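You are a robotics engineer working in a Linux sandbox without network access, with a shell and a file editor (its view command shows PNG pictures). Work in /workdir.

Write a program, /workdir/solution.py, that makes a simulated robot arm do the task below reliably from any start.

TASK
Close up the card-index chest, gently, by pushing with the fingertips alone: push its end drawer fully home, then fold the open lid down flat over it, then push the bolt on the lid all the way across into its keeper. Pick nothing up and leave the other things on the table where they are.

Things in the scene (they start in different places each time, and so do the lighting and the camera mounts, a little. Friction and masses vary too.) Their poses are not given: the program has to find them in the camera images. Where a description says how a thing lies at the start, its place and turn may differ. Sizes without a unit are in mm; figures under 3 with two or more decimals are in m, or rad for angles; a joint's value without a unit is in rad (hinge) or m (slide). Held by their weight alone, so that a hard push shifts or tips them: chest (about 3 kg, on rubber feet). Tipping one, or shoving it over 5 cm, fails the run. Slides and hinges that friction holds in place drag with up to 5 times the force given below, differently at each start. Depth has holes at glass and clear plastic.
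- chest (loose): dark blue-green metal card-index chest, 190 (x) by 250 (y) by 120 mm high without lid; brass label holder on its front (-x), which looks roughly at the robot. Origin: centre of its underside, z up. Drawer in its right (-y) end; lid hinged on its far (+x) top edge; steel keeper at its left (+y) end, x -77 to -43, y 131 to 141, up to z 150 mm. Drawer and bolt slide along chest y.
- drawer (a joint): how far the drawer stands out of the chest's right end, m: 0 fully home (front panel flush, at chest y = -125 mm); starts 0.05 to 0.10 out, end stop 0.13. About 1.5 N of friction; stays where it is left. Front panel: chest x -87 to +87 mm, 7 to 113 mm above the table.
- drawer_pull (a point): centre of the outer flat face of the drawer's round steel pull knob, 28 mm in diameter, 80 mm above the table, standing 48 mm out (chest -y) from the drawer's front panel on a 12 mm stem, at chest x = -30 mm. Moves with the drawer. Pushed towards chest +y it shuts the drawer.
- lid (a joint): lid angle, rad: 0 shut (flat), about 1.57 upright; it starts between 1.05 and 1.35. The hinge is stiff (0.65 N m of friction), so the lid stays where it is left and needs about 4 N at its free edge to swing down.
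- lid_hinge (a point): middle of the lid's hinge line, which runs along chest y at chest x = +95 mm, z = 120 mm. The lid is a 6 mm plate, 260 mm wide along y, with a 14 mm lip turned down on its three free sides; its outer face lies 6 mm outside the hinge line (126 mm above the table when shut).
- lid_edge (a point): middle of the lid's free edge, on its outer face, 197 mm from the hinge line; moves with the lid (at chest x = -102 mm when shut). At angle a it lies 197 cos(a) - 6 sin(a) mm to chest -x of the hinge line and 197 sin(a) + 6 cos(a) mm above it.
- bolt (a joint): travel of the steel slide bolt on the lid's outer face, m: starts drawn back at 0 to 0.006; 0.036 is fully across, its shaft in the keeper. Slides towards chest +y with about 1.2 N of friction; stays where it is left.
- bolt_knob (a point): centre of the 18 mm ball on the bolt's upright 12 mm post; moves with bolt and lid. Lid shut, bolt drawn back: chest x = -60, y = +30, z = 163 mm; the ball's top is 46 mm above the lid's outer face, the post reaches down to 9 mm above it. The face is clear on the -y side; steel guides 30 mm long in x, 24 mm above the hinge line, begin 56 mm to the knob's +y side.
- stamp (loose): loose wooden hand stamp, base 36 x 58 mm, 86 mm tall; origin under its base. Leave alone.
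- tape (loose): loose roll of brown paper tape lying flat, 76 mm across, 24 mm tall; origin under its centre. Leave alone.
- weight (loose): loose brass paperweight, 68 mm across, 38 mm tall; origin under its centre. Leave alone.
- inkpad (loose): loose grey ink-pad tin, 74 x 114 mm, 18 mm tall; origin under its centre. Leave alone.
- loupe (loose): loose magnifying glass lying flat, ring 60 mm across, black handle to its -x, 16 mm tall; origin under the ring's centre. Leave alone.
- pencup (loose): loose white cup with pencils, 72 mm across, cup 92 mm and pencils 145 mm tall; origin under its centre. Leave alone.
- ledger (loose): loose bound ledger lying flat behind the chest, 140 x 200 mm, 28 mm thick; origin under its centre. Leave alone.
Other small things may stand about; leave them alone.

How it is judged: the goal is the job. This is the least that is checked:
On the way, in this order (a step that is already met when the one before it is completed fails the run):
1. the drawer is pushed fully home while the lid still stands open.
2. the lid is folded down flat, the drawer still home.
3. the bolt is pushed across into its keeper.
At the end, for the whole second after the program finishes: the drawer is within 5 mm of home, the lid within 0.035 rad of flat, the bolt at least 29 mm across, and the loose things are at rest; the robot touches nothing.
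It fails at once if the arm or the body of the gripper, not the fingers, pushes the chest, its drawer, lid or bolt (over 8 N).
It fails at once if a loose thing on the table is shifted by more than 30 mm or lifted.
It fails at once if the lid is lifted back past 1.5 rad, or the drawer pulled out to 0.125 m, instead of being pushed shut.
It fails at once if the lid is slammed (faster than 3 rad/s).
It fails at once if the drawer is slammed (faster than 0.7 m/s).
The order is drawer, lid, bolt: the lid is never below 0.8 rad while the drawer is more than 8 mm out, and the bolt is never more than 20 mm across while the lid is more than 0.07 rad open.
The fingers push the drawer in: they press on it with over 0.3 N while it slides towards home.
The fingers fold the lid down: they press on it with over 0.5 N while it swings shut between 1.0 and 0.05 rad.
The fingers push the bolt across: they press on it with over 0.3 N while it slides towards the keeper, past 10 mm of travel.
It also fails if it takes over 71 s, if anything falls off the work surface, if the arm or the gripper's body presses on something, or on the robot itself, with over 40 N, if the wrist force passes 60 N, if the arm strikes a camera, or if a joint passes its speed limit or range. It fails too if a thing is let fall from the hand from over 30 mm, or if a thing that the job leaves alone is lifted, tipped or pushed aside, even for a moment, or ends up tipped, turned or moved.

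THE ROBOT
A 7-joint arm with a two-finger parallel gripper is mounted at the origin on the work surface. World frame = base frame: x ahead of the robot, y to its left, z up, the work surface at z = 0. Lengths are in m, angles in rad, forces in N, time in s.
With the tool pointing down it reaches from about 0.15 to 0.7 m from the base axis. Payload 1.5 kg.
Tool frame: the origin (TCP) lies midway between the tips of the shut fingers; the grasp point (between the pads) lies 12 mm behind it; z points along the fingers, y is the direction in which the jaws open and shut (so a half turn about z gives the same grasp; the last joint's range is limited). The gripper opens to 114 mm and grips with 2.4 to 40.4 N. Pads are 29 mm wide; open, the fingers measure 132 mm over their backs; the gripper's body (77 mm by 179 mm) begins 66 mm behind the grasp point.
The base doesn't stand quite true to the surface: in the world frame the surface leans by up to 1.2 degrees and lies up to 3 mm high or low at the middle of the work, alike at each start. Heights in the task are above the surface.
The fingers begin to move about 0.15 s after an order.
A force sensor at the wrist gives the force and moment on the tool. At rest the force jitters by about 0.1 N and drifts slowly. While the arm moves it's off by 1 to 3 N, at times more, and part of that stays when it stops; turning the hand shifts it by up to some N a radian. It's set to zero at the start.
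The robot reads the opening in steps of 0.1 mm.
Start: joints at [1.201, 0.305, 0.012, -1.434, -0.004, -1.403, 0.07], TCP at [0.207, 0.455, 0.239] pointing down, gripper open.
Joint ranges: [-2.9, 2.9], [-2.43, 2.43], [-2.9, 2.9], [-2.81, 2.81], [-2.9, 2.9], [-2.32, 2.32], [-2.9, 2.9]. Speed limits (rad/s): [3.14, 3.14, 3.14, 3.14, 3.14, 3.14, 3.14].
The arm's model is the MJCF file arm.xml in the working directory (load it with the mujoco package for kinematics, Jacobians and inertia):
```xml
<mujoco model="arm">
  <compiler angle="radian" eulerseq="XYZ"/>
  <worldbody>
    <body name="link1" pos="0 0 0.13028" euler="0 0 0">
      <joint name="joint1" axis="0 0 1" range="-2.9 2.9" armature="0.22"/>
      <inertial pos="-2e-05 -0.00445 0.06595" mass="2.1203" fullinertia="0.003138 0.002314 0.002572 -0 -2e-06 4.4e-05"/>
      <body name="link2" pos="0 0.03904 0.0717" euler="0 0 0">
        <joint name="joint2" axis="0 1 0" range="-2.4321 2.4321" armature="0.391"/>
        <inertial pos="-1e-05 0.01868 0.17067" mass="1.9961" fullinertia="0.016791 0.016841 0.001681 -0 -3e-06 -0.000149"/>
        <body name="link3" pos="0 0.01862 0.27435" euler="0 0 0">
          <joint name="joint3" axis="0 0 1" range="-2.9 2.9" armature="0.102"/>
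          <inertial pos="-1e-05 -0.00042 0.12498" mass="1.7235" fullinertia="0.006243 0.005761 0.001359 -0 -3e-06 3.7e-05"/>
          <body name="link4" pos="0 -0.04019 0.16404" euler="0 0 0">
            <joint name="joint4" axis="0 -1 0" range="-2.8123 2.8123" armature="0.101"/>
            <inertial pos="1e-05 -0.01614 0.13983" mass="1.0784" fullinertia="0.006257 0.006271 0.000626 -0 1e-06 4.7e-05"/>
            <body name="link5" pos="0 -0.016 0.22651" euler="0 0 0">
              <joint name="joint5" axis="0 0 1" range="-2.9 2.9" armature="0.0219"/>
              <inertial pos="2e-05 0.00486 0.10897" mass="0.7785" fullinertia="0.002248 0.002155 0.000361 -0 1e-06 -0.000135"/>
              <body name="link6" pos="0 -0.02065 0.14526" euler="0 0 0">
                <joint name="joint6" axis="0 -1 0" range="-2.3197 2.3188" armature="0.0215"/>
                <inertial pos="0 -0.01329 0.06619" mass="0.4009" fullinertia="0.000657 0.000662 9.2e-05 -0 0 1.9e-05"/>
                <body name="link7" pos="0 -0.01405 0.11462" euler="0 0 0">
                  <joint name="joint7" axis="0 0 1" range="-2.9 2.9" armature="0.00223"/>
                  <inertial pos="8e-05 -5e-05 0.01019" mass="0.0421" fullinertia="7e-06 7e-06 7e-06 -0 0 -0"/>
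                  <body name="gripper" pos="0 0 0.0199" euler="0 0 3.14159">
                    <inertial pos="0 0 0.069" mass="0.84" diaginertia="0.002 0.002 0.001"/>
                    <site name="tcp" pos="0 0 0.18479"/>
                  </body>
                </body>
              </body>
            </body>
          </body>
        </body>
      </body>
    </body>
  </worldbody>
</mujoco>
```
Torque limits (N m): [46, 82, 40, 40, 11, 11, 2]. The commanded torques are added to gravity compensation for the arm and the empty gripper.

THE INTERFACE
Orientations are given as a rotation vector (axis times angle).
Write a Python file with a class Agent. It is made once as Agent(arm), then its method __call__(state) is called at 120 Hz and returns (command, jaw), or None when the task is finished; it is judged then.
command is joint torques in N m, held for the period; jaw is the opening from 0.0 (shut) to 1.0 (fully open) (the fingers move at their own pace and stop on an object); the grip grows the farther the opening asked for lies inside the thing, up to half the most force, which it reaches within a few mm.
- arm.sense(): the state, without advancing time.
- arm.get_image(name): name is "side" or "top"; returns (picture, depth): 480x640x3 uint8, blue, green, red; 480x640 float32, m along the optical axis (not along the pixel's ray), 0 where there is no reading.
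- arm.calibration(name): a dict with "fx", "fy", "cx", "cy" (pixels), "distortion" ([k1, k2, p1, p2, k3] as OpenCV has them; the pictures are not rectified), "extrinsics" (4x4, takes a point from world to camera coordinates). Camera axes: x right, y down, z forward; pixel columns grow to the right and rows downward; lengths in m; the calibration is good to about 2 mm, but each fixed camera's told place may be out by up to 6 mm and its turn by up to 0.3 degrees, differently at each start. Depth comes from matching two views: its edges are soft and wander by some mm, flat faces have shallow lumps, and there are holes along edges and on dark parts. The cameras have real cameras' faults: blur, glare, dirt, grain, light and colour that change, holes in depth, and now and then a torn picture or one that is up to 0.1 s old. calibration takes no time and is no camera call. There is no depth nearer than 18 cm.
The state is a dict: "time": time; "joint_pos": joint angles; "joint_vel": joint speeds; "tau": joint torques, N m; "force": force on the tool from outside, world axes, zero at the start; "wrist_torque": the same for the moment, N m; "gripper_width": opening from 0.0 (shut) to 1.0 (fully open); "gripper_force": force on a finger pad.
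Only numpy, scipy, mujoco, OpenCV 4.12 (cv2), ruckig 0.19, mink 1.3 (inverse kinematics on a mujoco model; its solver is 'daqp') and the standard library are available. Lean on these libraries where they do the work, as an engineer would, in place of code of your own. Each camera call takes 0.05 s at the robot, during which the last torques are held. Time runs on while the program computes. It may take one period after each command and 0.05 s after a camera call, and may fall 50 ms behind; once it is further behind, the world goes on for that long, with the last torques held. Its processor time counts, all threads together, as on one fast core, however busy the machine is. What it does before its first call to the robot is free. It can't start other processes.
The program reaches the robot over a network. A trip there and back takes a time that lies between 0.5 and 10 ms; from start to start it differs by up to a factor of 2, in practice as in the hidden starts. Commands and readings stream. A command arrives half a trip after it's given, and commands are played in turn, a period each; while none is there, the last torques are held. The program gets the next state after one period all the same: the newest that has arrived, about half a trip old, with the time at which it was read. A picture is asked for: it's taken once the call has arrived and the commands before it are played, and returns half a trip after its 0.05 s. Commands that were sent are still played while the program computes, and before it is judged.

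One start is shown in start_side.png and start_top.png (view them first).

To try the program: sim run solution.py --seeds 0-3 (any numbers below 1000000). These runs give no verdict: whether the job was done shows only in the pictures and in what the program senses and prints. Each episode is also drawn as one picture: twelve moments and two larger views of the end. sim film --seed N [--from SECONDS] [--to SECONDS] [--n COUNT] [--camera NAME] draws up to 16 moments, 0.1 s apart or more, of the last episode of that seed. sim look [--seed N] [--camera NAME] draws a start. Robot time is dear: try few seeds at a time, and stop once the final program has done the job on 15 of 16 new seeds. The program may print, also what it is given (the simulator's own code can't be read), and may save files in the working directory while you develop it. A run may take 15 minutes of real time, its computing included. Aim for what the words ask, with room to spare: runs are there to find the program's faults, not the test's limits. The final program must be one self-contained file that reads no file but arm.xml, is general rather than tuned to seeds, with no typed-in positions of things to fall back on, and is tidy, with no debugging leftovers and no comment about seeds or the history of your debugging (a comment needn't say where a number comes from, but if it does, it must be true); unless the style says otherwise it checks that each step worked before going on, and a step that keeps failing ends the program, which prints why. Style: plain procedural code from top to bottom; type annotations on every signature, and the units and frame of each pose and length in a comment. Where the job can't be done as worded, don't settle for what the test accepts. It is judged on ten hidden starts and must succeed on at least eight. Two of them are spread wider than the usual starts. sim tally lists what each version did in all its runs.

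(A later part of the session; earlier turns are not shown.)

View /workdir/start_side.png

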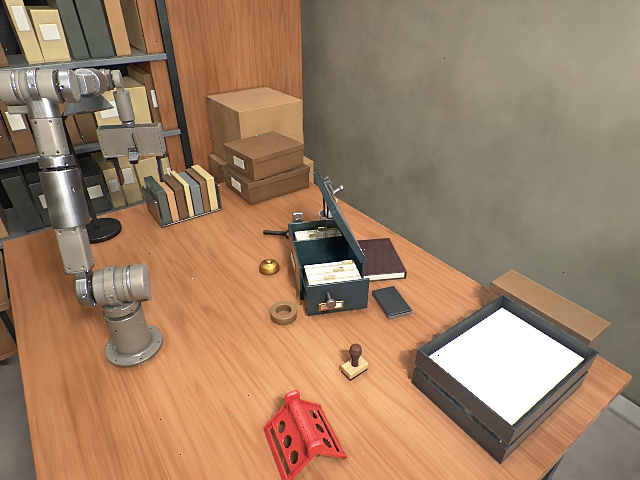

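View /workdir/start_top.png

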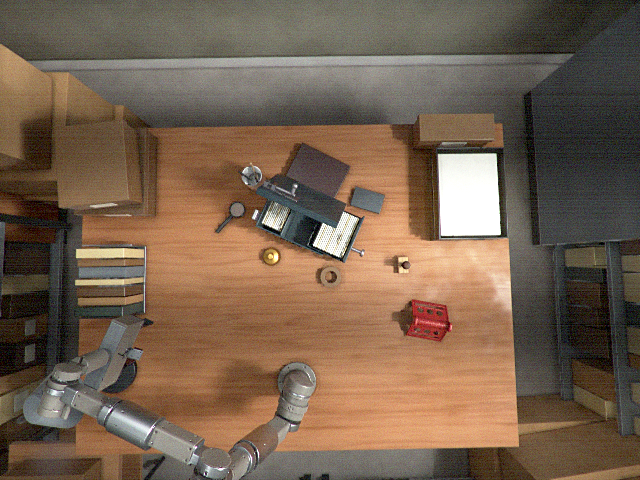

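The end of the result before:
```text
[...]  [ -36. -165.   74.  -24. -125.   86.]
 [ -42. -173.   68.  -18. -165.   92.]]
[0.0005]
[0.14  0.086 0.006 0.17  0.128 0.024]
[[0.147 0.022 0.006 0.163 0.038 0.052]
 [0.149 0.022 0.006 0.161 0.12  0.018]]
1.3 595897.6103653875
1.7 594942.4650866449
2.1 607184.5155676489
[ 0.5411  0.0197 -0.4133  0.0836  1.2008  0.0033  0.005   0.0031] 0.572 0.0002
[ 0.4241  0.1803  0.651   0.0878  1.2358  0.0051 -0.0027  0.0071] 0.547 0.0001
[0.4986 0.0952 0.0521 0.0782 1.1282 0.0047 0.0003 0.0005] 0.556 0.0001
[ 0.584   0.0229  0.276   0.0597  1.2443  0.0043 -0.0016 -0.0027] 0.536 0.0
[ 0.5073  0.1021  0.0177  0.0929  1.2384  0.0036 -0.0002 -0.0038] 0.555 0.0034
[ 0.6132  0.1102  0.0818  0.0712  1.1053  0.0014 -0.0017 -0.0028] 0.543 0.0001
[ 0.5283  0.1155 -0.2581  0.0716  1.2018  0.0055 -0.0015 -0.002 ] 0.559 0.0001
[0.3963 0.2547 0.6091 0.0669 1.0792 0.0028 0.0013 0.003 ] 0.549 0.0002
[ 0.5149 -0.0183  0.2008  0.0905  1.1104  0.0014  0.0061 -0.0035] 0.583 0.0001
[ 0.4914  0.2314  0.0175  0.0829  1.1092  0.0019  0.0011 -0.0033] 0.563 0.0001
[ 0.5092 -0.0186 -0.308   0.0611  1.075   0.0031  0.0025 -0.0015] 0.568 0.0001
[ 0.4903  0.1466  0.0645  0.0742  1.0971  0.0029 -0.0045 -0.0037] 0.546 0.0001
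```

```bash
cd /workdir; cat > solution.py <<'E'
"""Close the card-index chest with the shut fingertips: drawer, then lid, then bolt.

The chest is found by fitting a box model to the depth pictures of both cameras. Each part is
pushed slowly until the wrist feels its end stop, and the cameras then check the result.

Units are m, rad, N and s unless a comment says otherwise. Frames:
  world  the robot's base frame
  table  the world frame tilted and raised so that the work surface is z = 0
  chest  origin under the chest's centre, x to its back, y to its left end, z up
  lid    origin at the middle of the hinge, x to the free edge, y as the chest's, z outwards
  tool   origin at the TCP, z along the fingers, y along the jaws' travel
A function that takes robot time is a generator; it yields one torque command per period.
"""
from collections.abc import Callable, Generator
from dataclasses import dataclass, field
from typing import Any

import cv2
import mink
import mujoco
import numpy as np
from ruckig import InputParameter, Ruckig, Trajectory
from scipy.spatial.transform import Rotation

Array = np.ndarray
Motion = Generator[Array, None, Any]

# ---------------------------------------------------------------- the chest

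HINGE = np.array([0.095, 0.0, 0.120])       # m, chest frame
LID_FACE = 0.006                            # m, lid z of the outer face
PULL = np.array([-0.030, -0.173, 0.080])    # m, chest frame: face of the pull, drawer home
BALL = np.array([-0.060, 0.030, 0.163])     # m, chest frame: bolt's ball, lid shut, bolt back
BALL_RADIUS = 0.009                         # m
BOLT_TRAVEL = 0.036                         # m along chest y

# Boxes as (low corner, high corner), written in mm and stored in m.
BODY_BOXES = 1e-3 * np.array([              # chest frame
    [-95, -125, 0, -90, 125, 120],          # front wall
    [90, -125, 0, 95, 125, 120],            # back wall
    [-95, 120, 0, 95, 125, 120],            # left wall
    [-95, -125, 0, 95, 125, 8],             # floor
    [-92, 36, 0, 92, 39, 106],              # divider
    [-75, 43, 0, 75, 118, 92],              # cards behind the divider
    [-77, 131, 100, -43, 141, 150]])        # keeper
DRAWER_BOXES = 1e-3 * np.array([            # chest frame, drawer home
    [-87, -125, 7, 87, -119, 113],          # front panel
    [-80, -115, 7, 80, 0, 90],              # cards
    [-36, -165, 74, -24, -125, 86],         # stem
    [-42, -173, 68, -18, -165, 92]])        # pull
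LID_BOXES = 1e-3 * np.array([               # lid frame
    [0, -130, 0, 197, 130, 6],              # plate
    [194, -130, -14, 197, 130, 6],          # lip on the free edge
    [0, -130, -14, 197, -127, 6],           # right lip
    [0, 127, -14, 197, 130, 6],             # left lip
    [140, 86, 6, 170, 128, 24]])            # guides
BOLT_BOXES = 1e-3 * np.array([              # lid frame, bolt drawn back
    [147, 22, 6, 163, 38, 52],              # post and ball
    [149, 22, 6, 161, 120, 18]])            # shaft

# The chest's state vector: place (m, table frame), turn (rad, about table z), drawer out (m),
# lid angle (rad), bolt travel (m), half the two cameras' disagreement (m, table x and y).
X, Y, YAW, DRAWER, LID, BOLT, SPLIT_X, SPLIT_Y = range(8)
FIT_STEP = np.array([0.002, 0.002, 0.015, 0.002, 0.015, 0.002, 0.002, 0.002])
FIT_PRIOR = np.array([1.0, 1.0, 1.0, 1.0, 1.0, 0.02, 0.004, 0.004])   # sd about the first guess
DEPTH_BLUR = 1.6                            # pixels
DEPTH_NOISE = 0.003                         # m along the optical axis
MIN_FIT_SCORE = 0.35                        # 0 for no likeness, 1 for a perfect one
SEARCH_LOW = np.array([0.10, -0.60])        # m, table x and y: the area searched for the chest
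SEARCH_HIGH = np.array([0.85, 0.60])

# ---------------------------------------------------------------- the robot

PERIOD = 1 / 120                            # s
FINGER_HALF_WIDTH = 0.0145                  # m along tool x
FINGER_THICKNESS = 0.009                    # m along tool y, one finger
SHOULDER = np.array([0.0, 0.0, 0.202])      # m, world frame
WRIST_TO_TCP = 0.319                        # m along tool z
EASY_REACH = 0.76                           # m from shoulder to wrist with the elbow still bent
TRAVEL_HEIGHT = 0.38                        # m, world z of a TCP that clears the open lid
PARK_RADIUS = 0.28                          # m from the base axis, out of the cameras' way

STIFFNESS = np.array([50, 50, 50, 60, 18, 20, 4.0])             # N m / rad
DAMPING = np.array([1.0, 1.0, 1.0, 1.0, 0.4, 0.45, 0.04])       # N m s / rad
INERTIAL_STIFFNESS = 230.0                                      # 1 / s^2, times the mass matrix
INERTIAL_DAMPING = 17.0                                         # 1 / s, times the mass matrix
INTEGRAL_RATE = 4.0                                             # 1 / s
DRY_FRICTION = np.array([0.9, 2.6, 0.7, 1.4, 0.2, 0.3, 0.08])   # N m
WET_FRICTION = np.array([1.0, 1.5, 0.5, 1.0, 0.1, 0.1, 0.12])   # N m s / rad

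# ---------------------------------------------------------------- the pushes

RUN_UP = 0.020                              # m from fingertip to part before a push
STOP_WINDOW = 0.013                         # m of travel either side of an expected end stop
STOP_FORCE = 5.0                            # N above the part's drag: the end stop is reached
CREEP_SPEED = 0.012                         # m / s near an end stop
TRIES = 3
LAST_START = 58.0                           # s: a try begun later would run out of time


class StepFailed(Exception):
    """The job cannot go on; the message says why."""


@dataclass
class Robot:
    arm: Any
    model: mujoco.MjModel
    data: mujoco.MjData                     # the arm as measured
    goal: mink.Configuration                # the arm as commanded
    tool_task: mink.FrameTask
    elbow_task: mink.PostureTask
    state: dict = field(default_factory=dict)
    goal_speed: Array = field(default_factory=lambda: np.zeros(7))    # rad / s
    integral: Array = field(default_factory=lambda: np.zeros(7))      # N m
    force: Array = field(default_factory=lambda: np.zeros(3))         # N, world axes, smoothed


@dataclass
class View:
    """One camera's depth picture together with its rays."""
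    origin: Array                           # m, table frame
    rays: Array                             # rows x columns x 3, table axes, per m of depth
    depth: Array                            # m along the optical axis, 0 in holes
    plane: Array                            # the surface as z = a x + b y + c (m, world frame)


@dataclass
class Chest:
    state: Array                            # indexed by X ... SPLIT_Y
    axes: Array                             # 3 x 3, chest to world
    origin: Array                           # m, world frame


# ================================================================ seeing

def turn(axis: str, angle: float) -> Array:
    """Matrix of a turn by angle (rad) about a coordinate axis."""
    return Rotation.from_euler(axis, angle).as_matrix()


def lid_axes(angle: float) -> Array:
    """Matrix from lid to chest axes, and back, at a lid angle (rad)."""
    c, s = np.cos(angle), np.sin(angle)
    return np.array([[-c, 0, s], [0, 1, 0], [s, 0, c]])


def table_frame(plane: Array) -> tuple[Array, Array]:
    """The table frame's axes and origin (m) in the world frame."""
    tilt, _ = Rotation.align_vectors([[-plane[0], -plane[1], 1]], [[0, 0, 1]])
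    return tilt.as_matrix(), np.array([0, 0, plane[2]])


def in_search_area(points: Array) -> Array:
    """Which points (m, world or table frame) lie over the search area."""
    return np.all((points[..., :2] > SEARCH_LOW) & (points[..., :2] < SEARCH_HIGH), axis=-1)


def pixel_rays(calibration: dict) -> Array:
    """Each pixel's ray in camera axes, per m of depth."""
    matrix = np.array([[calibration["fx"], 0, calibration["cx"]],
                       [0, calibration["fy"], calibration["cy"]], [0, 0, 1]])
    pixels = np.dstack(np.meshgrid(np.arange(640.0), np.arange(480.0))).reshape(-1, 1, 2)
    flat = cv2.undistortPoints(pixels, matrix, np.asarray(calibration["distortion"], float))
    return np.dstack([flat.reshape(480, 640, 2), np.ones((480, 640))])


def take_view(arm: Any, camera: str) -> View:
    """Merge three depth pictures and level them on the work surface."""
    first, second, third = (arm.get_image(camera)[1] for _ in range(3))
    median = np.maximum(np.minimum(first, second), np.minimum(np.maximum(first, second), third))
    frames = np.array([first, second, third])
    good = (frames > 0) & (np.abs(frames - median) < 0.012)
    depth = (frames * good).sum(0) / np.maximum(good.sum(0), 1)

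    calibration = arm.calibration(camera)
    to_camera = np.asarray(calibration["extrinsics"])
    origin = -to_camera[:3, 3] @ to_camera[:3, :3]                      # m, world frame
    rays = pixel_rays(calibration) @ to_camera[:3, :3]
    points = origin + rays[::3, ::3] * depth[::3, ::3, None]            # m, world frame
    points = points[in_search_area(points) & (np.abs(points[..., 2]) < 0.03)]
    if len(points) < 200:
        raise StepFailed(f"the {camera} camera does not see the work surface")
    design = np.c_[points[:, :2], np.ones(len(points))]
    level = np.ones(len(points), bool)
    for tolerance in (0.012, 0.008, 0.006, 0.006):                      # m off the plane
        plane = np.linalg.lstsq(design[level], points[level, 2], rcond=None)[0]
        level = np.abs(points[:, 2] - design @ plane) < tolerance
    axes, centre = table_frame(plane)
    return View((origin - centre) @ axes, rays @ axes, depth, plane)


def search_chest(top: View) -> Array:
    """A rough state of the open chest, from sliding its outline over a height map."""
    cell, half = 0.01, 20                   # m a cell; cells from the template's centre to its rim
    points = top.origin + top.rays * top.depth[..., None]               # m, table frame
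    points = points[in_search_area(points) & (points[..., 2] < 0.4)]
    heights = np.zeros(np.ceil((SEARCH_HIGH - SEARCH_LOW) / cell).astype(int), np.float32)
    cells = ((points[:, :2] - SEARCH_LOW) / cell).astype(int)
    np.maximum.at(heights, tuple(cells.T), points[:, 2].astype(np.float32))
    heights = np.pad(heights, half)
    grid = np.dstack(np.mgrid[-half:half + 1, -half:half + 1]) * cell
    candidates = []
    for yaw in np.arange(-1.4, 1.41, 0.1):
        x, y = np.moveaxis(grid @ turn("z", yaw)[:2, :2], -1, 0)        # m, chest frame
        body = np.where((np.abs(x) < 0.1) & (y > -0.2) & (y < 0.13), 0.1, 0.0)
        for lid in (1.1, 1.3):
            along = (0.1 - x) / np.cos(lid)                             # m, lid x
            on_lid = (along > 0) & (along < 0.28) & (np.abs(y) < 0.135)
            template = np.where(on_lid, 0.13 + np.minimum(along, 0.19) * np.sin(lid), body)
            cost = cv2.matchTemplate(heights, template.astype(np.float32), cv2.TM_SQDIFF)
            best = np.array(np.unravel_index(cost.argmin(), cost.shape))
            candidates.append((cost.min(), *(SEARCH_LOW + (best + 0.5) * cell), yaw, lid))
    _, x, y, yaw, lid = min(candidates)
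    return np.array([x, y, yaw, 0.075, lid, 0.003, 0.0, 0.0])           # slides at mid start range


def crop_view(view: View, state: Array) -> View:
    """The part of a view that shows the chest."""
    corners = np.array([[x, y, z] for x in (-0.12, 0.12) for y in (-0.20 - state[DRAWER], 0.16)
                        for z in (0.0, 0.19 + 0.15 * np.sin(state[LID]))])          # m, chest frame
    sight = corners @ turn("z", state[YAW]).T + [state[X], state[Y], 0] - view.origin
    coarse = view.rays[::4, ::4]
    nearness = coarse @ sight.T / np.linalg.norm(coarse, axis=-1, keepdims=True)
    rows, columns = np.unravel_index(nearness.reshape(-1, 8).argmax(0), coarse.shape[:2])
    window = np.s_[4 * rows.min():4 * rows.max() + 4, 4 * columns.min():4 * columns.max() + 4]
    return View(view.origin, view.rays[window], view.depth[window], view.plane)


def cast_boxes(origin: Array, rays: Array, boxes: Array, depth: Array) -> None:
    """Shorten depth (m) where rays (3 x n) from origin meet boxes (m, all in one frame)."""
    with np.errstate(divide="ignore"):
        inverse = (1 / rays).astype(np.float32)
    for box in (boxes - np.tile(origin, 2)).astype(np.float32):
        low, high = inverse * box[:3, None], inverse * box[3:, None]
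        near, far = np.minimum(low, high).max(0), np.maximum(low, high).min(0)
        np.minimum(depth, near, out=depth, where=near < far)


def render_depths(views: list[View], state: Array) -> list[Array]:
    """The depth (m) that each camera would report of a chest in this state."""
    slide = np.array([0, 1, 0, 0, 1, 0])
    to_chest, to_lid = turn("z", state[YAW]).T, lid_axes(state[LID])
    pictures = []
    for view, sign in zip(views, (1, -1)):
        place = state[[X, Y]] + sign * state[[SPLIT_X, SPLIT_Y]]        # m, table frame
        origin = to_chest @ (view.origin - [*place, 0])                 # m, chest frame
        rays = to_chest @ view.rays.reshape(-1, 3).T
        depth = (origin[2] / np.maximum(-rays[2], 0.1)).astype(np.float32)
        cast_boxes(origin, rays,
                   np.vstack([BODY_BOXES, DRAWER_BOXES - slide * state[DRAWER]]), depth)
        cast_boxes(to_lid @ (origin - HINGE), to_lid @ rays,
                   np.vstack([LID_BOXES, BOLT_BOXES + slide * state[BOLT]]), depth)
        pictures.append(cv2.GaussianBlur(depth.reshape(view.depth.shape), (0, 0), DEPTH_BLUR))
    return pictures


def join(pictures: list[Array]) -> Array:
    """All pixels of several pictures in one row."""
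    return np.concatenate([picture.ravel() for picture in pictures])


def fit_chest(views: list[View], guess: Array) -> tuple[Array, float]:
    """The state that best explains the views, and a score of how well it does.

    Gauss-Newton with Cauchy weights that narrow each round. Depth edges wander, so pixels on a
    steep slope of the model count for less; neighbouring pixels share their errors, so about
    twenty of them count as one against the prior.
    """
    views = [crop_view(view, guess) for view in views]
    seen = join([view.depth for view in views])
    state = guess.copy()
    for round_index, width in enumerate((10, 10, 6, 6, 4, 3, 2, 2, 2, 2)):
        pictures = render_depths(views, state)
        noise = np.hypot(DEPTH_NOISE, 0.7 * join([np.hypot(*np.gradient(p)) for p in pictures]))
        misfit = (seen - join(pictures)) / noise
        if round_index % 2 == 0:
            jacobian = np.array([join(render_depths(views, state + step))
                                 - join(render_depths(views, state - step))
                                 for step in np.diag(FIT_STEP)]).T / (2 * FIT_STEP)
        scaled = jacobian / noise[:, None]
        weighted = scaled.T * ((seen > 0) / (1 + (misfit / width) ** 2) / 20)
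        state += 1.4 * np.linalg.solve(weighted @ scaled + np.diag(FIT_PRIOR ** -2.0),
                                       weighted @ misfit + (guess - state) / FIT_PRIOR ** 2)
    on_chest = (seen > 0) & (np.abs(jacobian).max(1) > 1e-3)
    return state, float(np.mean(1 / (1 + misfit[on_chest] ** 2)))


def look(robot: Robot, guesses: list[Array]) -> Motion:
    """Stand still and return the Chest: the best fit from guesses, or from a search if none."""
    for _ in range(TRIES):
        for _ in range(12):
            yield np.zeros(7)               # gravity compensation and joint friction hold the arm
        views = [take_view(robot.arm, camera) for camera in ("top", "side")]
        for guess in guesses or [search_chest(views[0])]:
            state, score = fit_chest(views, guess)
            if score >= MIN_FIT_SCORE:
                axes, centre = table_frame((views[0].plane + views[1].plane) / 2)
                yield np.zeros(7)
                relax(robot)
                print(f"{robot.state['time']:5.1f} s  seen: chest at ({state[X]:.3f}, "
                      f"{state[Y]:.3f}) m, turned {state[YAW]:.2f} rad; drawer "
                      f"{state[DRAWER]:.3f} m, lid {state[LID]:.3f} rad, bolt {state[BOLT]:.3f} m; "
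                      f"fit {score:.2f}")
                return Chest(state, axes @ turn("z", state[YAW]),
                             centre + axes @ [state[X], state[Y], 0])
    raise StepFailed("nothing in the depth pictures matches the chest")


# ================================================================ moving

def make_robot(arm: Any) -> Robot:
    model = mujoco.MjModel.from_xml_path("arm.xml")
    model.opt.gravity[:] = 0                # the robot compensates gravity itself
    elbow_task = mink.PostureTask(model, cost=[0, 0, 0.1, 0, 0, 0, 0], gain=0.02)
    elbow_task.set_target(np.zeros(7))
    return Robot(arm, model, mujoco.MjData(model), mink.Configuration(model),
                 mink.FrameTask("tcp", "site", position_cost=1.0, orientation_cost=0.3), elbow_task)


def read_state(robot: Robot, state: dict) -> None:
    """Take in one reading of the joints and the wrist sensor."""
    robot.state = state
    robot.force += 0.12 * (np.asarray(state["force"]) - robot.force)
    robot.data.qpos[:] = state["joint_pos"]
    robot.data.qvel[:] = robot.goal_speed
    mujoco.mj_forward(robot.model, robot.data)


def tcp_position(robot: Robot) -> Array:
    """The measured TCP (m, world frame)."""
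    return robot.data.site("tcp").xpos.copy()


def relax(robot: Robot) -> None:
    """Command the pose the arm is in, so that it stops pressing."""
    robot.goal.update(np.array(robot.state["joint_pos"]))
    robot.goal_speed = np.zeros(7)
    robot.integral = np.zeros(7)


def track(robot: Robot, position: Array, axes: Array) -> Array:
    """Torques (N m) for one period that take the TCP to position (m) and axes (world frame)."""
    robot.tool_task.set_target(
        mink.SE3.from_rotation_and_translation(mink.SO3.from_matrix(axes), position))
    speed = mink.solve_ik(robot.goal, [robot.tool_task, robot.elbow_task], PERIOD, "daqp", 1e-5)
    speed /= max(1.0, np.abs(speed).max() / 2.0)                        # at most 2 rad / s
    acceleration = np.clip((speed - robot.goal_speed) / PERIOD, -6, 6)
    robot.goal_speed = speed
    robot.goal.integrate_inplace(speed, PERIOD)

    mass = np.zeros((7, 7))
    mujoco.mj_fullM(robot.model, robot.data, mass)
    error = robot.goal.q - robot.state["joint_pos"]
    spring = STIFFNESS * error + INERTIAL_STIFFNESS * mass @ error
    speed_error = speed - robot.state["joint_vel"]
    damper = DAMPING * speed_error + INERTIAL_DAMPING * mass @ speed_error
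    robot.integral += INTEGRAL_RATE * PERIOD * spring
    friction = DRY_FRICTION * np.tanh(speed / 0.01) + WET_FRICTION * speed
    return mass @ acceleration + robot.data.qfrc_bias + friction + spring + damper + robot.integral


def move(robot: Robot, position: Array, axes: Array, speed: float = 0.4) -> Motion:
    """Move the TCP straight to position (m) and axes (world frame), at up to speed (m / s)."""
    start = robot.goal.get_transform_frame_to_world("tcp", "site")
    start_position, start_axes = start.translation().copy(), start.rotation().as_matrix()
    twist = Rotation.from_matrix(axes @ start_axes.T).as_rotvec()
    length = max(np.linalg.norm(position - start_position), 0.3 * np.linalg.norm(twist), 1e-4)  # m
    request, profile = InputParameter(1), Trajectory(1)
    request.current_position, request.target_position = [0.0], [length]
    request.max_velocity, request.max_acceleration, request.max_jerk = [speed], [1.0], [6.0]
    Ruckig(1).calculate(request, profile)
    for time in np.arange(PERIOD, profile.duration + PERIOD, PERIOD):
        share = profile.at_time(min(time, profile.duration))[0][0] / length
        yield track(robot, start_position + share * (position - start_position),
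                    Rotation.from_rotvec(share * twist).as_matrix() @ start_axes)
        if np.linalg.norm(tcp_position(robot) - robot.data.site("tcp").xpos * 0
                          - robot.goal.get_transform_frame_to_world("tcp", "site").translation()) > 0.04:
            raise StepFailed("the arm is blocked")


def push(robot: Robot, path: Callable[[float], Array], axes: Array, stop: float, speed: float,
         most_force: float) -> Motion:
    """Push along path, which maps travel (m) to the TCP (m, world frame), up to an end stop.

    The stop is expected at travel stop (m). Near it the tool creeps until the force climbs above
    the drag felt on the way; it never goes on past most_force (N). Returns how far (m) beyond its
    expected place the stop was felt, or None if the push jammed early or met no stop.
    """
    for _ in range(45):
        yield track(robot, path(0.0), axes)
    zero = robot.force.copy()               # the sensor's offset changes as the hand turns
    travel, pace, limit, forces = 0.0, 0.0, most_force, [0.0]
    deadline = robot.state["time"] + 2 * stop / speed + 5.0
    while True:
        position = path(travel)
        direction = path(travel + 1e-4) - position
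        direction /= np.linalg.norm(direction)
        lag = (position - tcp_position(robot)) @ direction              # m
        beyond = travel - lag - stop                                    # m
        force = (zero - robot.force) @ direction
        if beyond < -STOP_WINDOW:
            forces.append(force)
            limit = most_force
        else:
            limit = min(most_force, max(np.median(forces[-40:]), 1.0) + STOP_FORCE)
        if force > limit or beyond > STOP_WINDOW or robot.state["time"] > deadline:
            break
        wanted = speed if beyond < -STOP_WINDOW - 0.005 else CREEP_SPEED
        wanted *= np.clip(1.2 - lag / 0.012, 0.0, 1.0)                  # wait for a loaded arm
        pace += np.clip(wanted - pace, -0.15 * PERIOD, 0.15 * PERIOD)
        travel += pace * PERIOD
        yield track(robot, position, axes)
    relax(robot)
    print(f"{robot.state['time']:5.1f} s  felt: drag {np.median(forces[-40:]):.1f} N, stopped with "
          f"{force:.1f} N, {1e3 * beyond:+.1f} mm from the expected end stop")
    return beyond if force > limit and abs(beyond) <= STOP_WINDOW else None


def to_world(chest: Chest, point: Array) -> Array:
    """A point (m) from the chest frame to the world frame."""
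    return chest.origin + chest.axes @ point


def tool_axes(chest: Chest, farthest: Array, spin: float, least_lean: float = 0.0) -> Array:
    """World axes of a tool that points down, its x at spin (rad) from the chest's x.

    The fingers lean towards the chest's back by least_lean (rad), or by as much as it takes
    to reach the point farthest (m, world frame).
    """
    for lean in np.arange(least_lean, 0.65, 0.05):
        axes = chest.axes @ turn("y", -lean) @ turn("z", spin) @ turn("x", np.pi)
        if np.linalg.norm(farthest - WRIST_TO_TCP * axes[:, 2] - SHOULDER) < EASY_REACH:
            return axes
    raise StepFailed("the chest is out of reach")


def overhead(bearing: float, radius: float) -> Array:
    """The point (m, world frame) at travel height, bearing (rad) and radius (m) about the base."""
    return np.array([radius * np.cos(bearing), radius * np.sin(bearing), TRAVEL_HEIGHT])


def bearing_of(point: Array) -> float:
    """The angle (rad) about the base axis of a point (m, world frame)."""
    return float(np.arctan2(point[1], point[0]))


def park(robot: Robot, chest: Chest) -> Motion:
    """Draw the hand back to where both cameras see the whole chest."""
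    bearing = bearing_of(chest.origin) + 0.2
    yield from move(robot, overhead(bearing, PARK_RADIUS), turn("z", bearing) @ turn("x", np.pi))
    goal = robot.goal.get_transform_frame_to_world("tcp", "site")
    for _ in range(12):
        yield track(robot, goal.translation(), goal.rotation().as_matrix())


# ================================================================ the job

def push_drawer(robot: Robot, chest: Chest) -> Motion:
    """Push the pull with the fingers' narrow side, which keeps the hand's body off the lid."""
    stroke = max(chest.state[DRAWER], 0.0) + RUN_UP                     # m along chest y
    start = to_world(chest, PULL + [0, -FINGER_HALF_WIDTH - stroke, -0.008])
    along, lift = chest.axes[:, 1], 0.09 * chest.axes[:, 2]             # lift: m, world frame
    axes = tool_axes(chest, start + lift, np.pi / 2)
    gate = overhead(bearing_of(start), 0.36)
    yield from move(robot, gate, axes)
    yield from move(robot, start + lift, axes)
    yield from move(robot, start, axes, 0.12)
    beyond = yield from push(robot, lambda travel: start + travel * along, axes, stroke, 0.035, 13.0)
    clear = tcp_position(robot) - 0.03 * along
    yield from move(robot, clear, axes, 0.08)
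    yield from move(robot, clear + lift, axes)
    yield from move(robot, gate, axes)
    return beyond


def push_lid(robot: Robot, chest: Chest) -> Motion:
    """Swing the lid down with the fingertips on its outer face, beside the bolt.

    A square push on a stiff, steep lid could tip the chest. So the fingertips also slide towards
    the hinge as they go, and their friction holds the chest down.
    """
    outer, inner = 0.183, 0.145             # m, lid x of the fingertips at the start and the end
    side = -0.020                           # m, lid y of the fingertips
    first = chest.state[LID] + RUN_UP / outer                           # rad, lid angle
    last_slide = min(0.4, first - 0.1)      # rad, lid angle at which the sliding ends

    def on_face(angle: float, radius: float) -> Array:
        """The point (m, world frame) of the face at lid x = radius (m) and this angle (rad)."""
        return to_world(chest, HINGE + lid_axes(angle) @ [radius, side, LID_FACE])

    above = on_face(first, 0.235)
    axes = tool_axes(chest, above + FINGER_HALF_WIDTH * chest.axes[:, 0], 0.0, 0.15)
    edge_to_tcp = FINGER_HALF_WIDTH * axes[:, 0]                        # m, world frame

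    def path(travel: float) -> Array:
        """The TCP (m, world frame) after travel (m), measured on the arc of radius inner."""
        angle = first - travel / inner
        return on_face(angle, np.interp(angle, [last_slide, first], [inner, outer])) + edge_to_tcp

    yield from move(robot, above + edge_to_tcp, axes)
    yield from move(robot, path(0.0), axes, 0.1)
    beyond = yield from push(robot, path, axes, first * inner, 0.032, 34.0)
    angle = 0.0 if beyond is not None else chest.state[LID]
    yield from move(robot, tcp_position(robot) + 0.08 * chest.axes @ lid_axes(angle / 2)[2], axes, 0.2)
    return beyond


def push_bolt(robot: Robot, chest: Chest, shift: float) -> Motion:
    """Push the ball with the flat back of a finger.

    shift (m along chest y) is how far the chest was felt to lie from where it is seen.
    """
    stroke = BOLT_TRAVEL + RUN_UP                                       # m along chest y
    start = to_world(chest, BALL + [0, shift - BALL_RADIUS - FINGER_THICKNESS - RUN_UP, -0.016])
    along, lift = chest.axes[:, 1], 0.06 * chest.axes[:, 2]             # lift: m, world frame
    axes = tool_axes(chest, start + lift, 0.0)
    yield from move(robot, start + lift, axes)
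    yield from move(robot, start, axes, 0.1)
    beyond = yield from push(robot, lambda travel: start + travel * along, axes, stroke, 0.02, 12.0)
    clear = tcp_position(robot) - 0.02 * along
    yield from move(robot, clear, axes, 0.08)
    yield from move(robot, clear + lift, axes)
    return beyond


def shut_part(robot: Robot, chest: Chest, name: str, part: int, shut: float, tolerance: float,
              attempt: Callable[[Robot, Chest], Motion]) -> Motion:
    """Repeat attempt until its end stop is felt and the part is seen within tolerance of shut.

    shut and tolerance are in the unit of chest.state[part]. Returns the Chest as last seen and
    how far (m) beyond its expected place the stop was felt.
    """
    for _ in range(TRIES):
        if robot.state["time"] > LAST_START:
            raise StepFailed(f"no time is left to push the {name}")
        beyond = yield from attempt(robot, chest)
        yield from park(robot, chest)
        expected = chest.state.copy()
        expected[part] = shut
        chest = yield from look(robot, [expected, chest.state])
        if beyond is not None and abs(chest.state[part] - shut) < tolerance:
            return chest, beyond
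        print(f"the {name} is not surely shut")
    raise StepFailed(f"the {name} is not shut after {TRIES} tries")


def close_chest(robot: Robot) -> Motion:
    """The whole job."""
    try:
        chest = yield from look(robot, [])
        start_axes = robot.data.site("tcp").xmat.reshape(3, 3).copy()
        yield from move(robot, overhead(bearing_of(tcp_position(robot)), 0.44), start_axes)
        chest, shift = yield from shut_part(robot, chest, "drawer", DRAWER, 0.0, 0.008, push_drawer)
        chest, _ = yield from shut_part(robot, chest, "lid", LID, 0.0, 0.035, push_lid)
        yield from shut_part(robot, chest, "bolt", BOLT, BOLT_TRAVEL, 0.007,
                             lambda robot, chest: push_bolt(robot, chest, shift))
        print("done: drawer home, lid flat, bolt across")
    except StepFailed as reason:
        print(f"gave up: {reason}")
        for _ in range(12):
            yield np.zeros(7)


class Agent:
    def __init__(self, arm: Any) -> None:
        cv2.setNumThreads(1)
        self.robot = make_robot(arm)
        self.job = close_chest(self.robot)

    def __call__(self, state: dict) -> tuple[Array, float] | None:
        read_state(self.robot, state)
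        torques = next(self.job, None)
        return None if torques is None else (torques, 0.0)              # the jaws stay shut
E
cat > tail.py <<'E'


import pickle as _p, time as _t
_Base=Agent; _tv=take_view; _V=[]
def take_view(arm,c):
    v=_tv(arm,c); _V.append((c,v.origin,v.depth.astype(np.float32),v.plane,arm.calibration(c))); return v
_lk=look; _C=[]
def look(r,g):
    c=yield from _lk(r,g); _C.append((c.state,c.axes,c.origin)); return c
class Agent(_Base):
    L=[]
    def __call__(s,st):
        o=super().__call__(st); r=s.robot
        s.L.append(np.r_[st['time'],r.goal.q,st['joint_pos'],st['joint_vel'],o[0] if o else np.zeros(7),st['force'],tcp_position(r),r.goal.data.site_xpos[0],st['wrist_torque'],r.data.site_xmat[0]])
        if o is None:
            fn='data/run_%d.pkl'%(_t.time()*1000); _p.dump((np.array(s.L),_V,_C),open(fn,'wb')); print(fn)
        return o
E
cat > kin.py <<'E'
# offline: perception on captures, then an ideal-tracking dry run
import solution as S, numpy as np, pickle, glob, time, io, contextlib
np.set_printoptions(precision=4,suppress=True,linewidth=170)
class A:
    def __init__(s,d): s.d=d; s.k=0
    def get_image(s,c): s.k+=1; return s.d[c][s.k%3]
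    def calibration(s,c): return s.d[c+'_cal']
for f in sorted(glob.glob('data/cap*')):
    a=A(pickle.load(open(f,'rb'))); t=time.time(); V=[S.take_view(a,c) for c in ('top','side')]; t1=time.time(); g=S.search_chest(V[0]); x,sc=S.fit_chest(V,g)
    print(x,round(sc,2),'%.2f %.2f'%(t1-t,time.time()-t1))
E
export OMP_NUM_THREADS=1 OPENBLAS_NUM_THREADS=1; python kin.py
cat > dry.py <<'E'
import solution as S, numpy as np, io, contextlib, itertools
np.set_printoptions(precision=2,suppress=True,linewidth=170)
for (r,b),dy,lid in itertools.product([(.40,-.2),(.42,.6),(.55,.1),(.66,-.1),(.66,.4)],(-.55,.55),(1.35,)):
    R=S.make_robot(None); q=np.array([1.201,0.305,0.012,-1.434,-0.004,-1.403,0.07]); st=lambda q,t:dict(time=t,joint_pos=q,joint_vel=R.goal_speed,force=np.zeros(3))
    S.read_state(R,st(q,0)); S.relax(R)
    x=np.array([r*np.cos(b),r*np.sin(b),b+dy,.1,lid,0,0,0]); c=S.Chest(x,S.turn('z',x[2]),np.r_[x[:2],0])
    def job():
        yield from S.move(R,S.overhead(1.14,.44),R.data.site('tcp').xmat.reshape(3,3).copy())
        yield from S.push_drawer(R,c); yield from S.park(R,c); yield from S.push_lid(R,c); yield from S.park(R,c); yield from S.push_bolt(R,c,0); yield from S.park(R,c)
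    Q=[];V=[];E=[]
    try:
      with contextlib.redirect_stdout(io.StringIO()):
        for k,_ in enumerate(job()):
            Q.append(R.goal.q.copy());V.append(R.goal_speed);E.append(np.abs(R.tool_task.compute_error(R.goal)).max());S.read_state(R,st(Q[-1],k/120))
    except S.StepFailed as e: print(e)
    print(r,b,dy,'T %.1f err %.4f'%(len(Q)/120,max(E)),np.min(Q,0),np.max(Q,0),np.abs(V).max(0))
E
python dry.py
```

```text
[ 0.5403  0.0184 -0.4128  0.0813  1.2028  0.0032  0.0056  0.0041] 0.56 0.10 0.55
[ 0.4242  0.1796  0.6513  0.0865  1.2355  0.0049 -0.0029  0.0078] 0.54 0.11 0.65
[0.4986 0.0939 0.0513 0.0766 1.1264 0.0063 0.0008 0.0013] 0.55 0.07 0.40
[ 0.584   0.0217  0.2753  0.0589  1.2442  0.0071 -0.0014 -0.0024] 0.53 0.08 0.54
[ 0.5074  0.1003  0.0165  0.0913  1.237   0.0038  0.0002 -0.0033] 0.55 0.07 0.40
[ 0.6131  0.1085  0.0808  0.0691  1.1045  0.0019 -0.0014 -0.0018] 0.54 0.08 0.38
[ 0.5276  0.1141 -0.2571  0.0699  1.2026  0.0066 -0.001  -0.0016] 0.56 0.07 0.40
[ 0.7331  0.5144  1.4454  0.0323  1.3367  0.009   0.0036 -0.0028] 0.11 0.08 0.49
[ 0.5151 -0.0192  0.1994  0.0891  1.1093  0.0012  0.0064 -0.0027] 0.58 0.09 0.73
[ 0.491   0.2296  0.0193  0.0814  1.111   0.0023  0.0013 -0.0029] 0.57 0.12 0.62
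[ 0.5087 -0.0198 -0.3054  0.0592  1.0765  0.0026  0.003  -0.0006] 0.57 0.11 0.62
[ 0.4902  0.145   0.0634  0.0728  1.0972  0.0012 -0.0041 -0.0033] 0.55 0.09 0.45
0.4 -0.2 -0.55 T 37.7 err 0.0708 [-0.96 -0.43 -0.   -2.23 -0.13 -1.84 -1.78] [ 1.21  0.31  0.01 -1.23  0.   -0.84  0.85] [2.   0.78 0.03 1.09 0.17 1.15 2.  ]
0.4 -0.2 0.55 T 38.3 err 0.0091 [-0.62 -0.29 -0.   -2.09 -0.   -1.78 -2.54] [ 1.21  0.65  0.01 -1.23  0.12 -0.87  0.12] [1.54 0.78 0.03 0.7  0.18 1.11 2.  ]
0.42 0.6 -0.55 T 37.2 err 0.0726 [-0.12 -0.23 -0.   -2.19 -0.13 -1.76 -1.74] [ 1.21  0.31  0.01 -1.23  0.   -0.85  0.84] [1.31 0.63 0.03 1.04 0.17 1.1  2.  ]
0.42 0.6 0.55 T 38.1 err 0.0916 [ 0.19 -0.2  -0.   -2.04 -0.   -1.75 -2.53] [ 1.21  0.69  0.01 -1.15  0.11 -0.87  0.12] [0.84 0.8  0.03 0.64 0.17 1.06 2.  ]
0.55 0.1 -0.55 T 38.1 err 0.0848 [-0.42 -0.22 -0.   -1.89 -0.12 -1.76 -1.54] [ 1.21  0.51  0.01 -0.83  0.   -0.92  0.77] [1.49 0.83 0.03 1.03 0.13 0.99 2.  ]
0.55 0.1 0.55 T 39.6 err 0.0666 [-0.34 -0.26 -0.   -1.7  -0.04 -1.75 -2.58] [ 1.21  0.9   0.01 -0.72  0.18 -0.96  0.12] [1.36 0.94 0.03 1.17 0.31 0.79 2.  ]
0.66 -0.1 -0.55 T 39.4 err 0.0690 [-0.52 -0.25 -0.   -1.72 -0.48 -1.77 -1.44] [ 1.21  0.69  0.01 -0.79  0.   -0.71  1.08] [1.56 0.89 0.03 0.92 0.47 0.95 2.  ]
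the chest is out of reach
0.66 -0.1 0.55 T 1.0 err 0.0000 [ 1.2   0.17  0.   -1.43 -0.   -1.75  0.07] [ 1.21  0.31  0.01 -1.23 -0.   -1.4   0.07] [0.02 0.31 0.03 0.45 0.01 0.71 0.01]
0.66 0.4 -0.55 T 39.0 err 0.0690 [-0.02 -0.2  -0.   -1.72 -0.48 -1.75 -1.44] [ 1.21  0.69  0.01 -0.79  0.   -0.71  1.08] [1.25 0.89 0.03 0.92 0.47 0.95 2.  ]
the chest is out of reach
0.66 0.4 0.55 T 1.0 err 0.0000 [ 1.2   0.17  0.   -1.43 -0.   -1.75  0.07] [ 1.21  0.31  0.01 -1.23 -0.   -1.4   0.07] [0.02 0.31 0.03 0.45 0.01 0.71 0.01]
```

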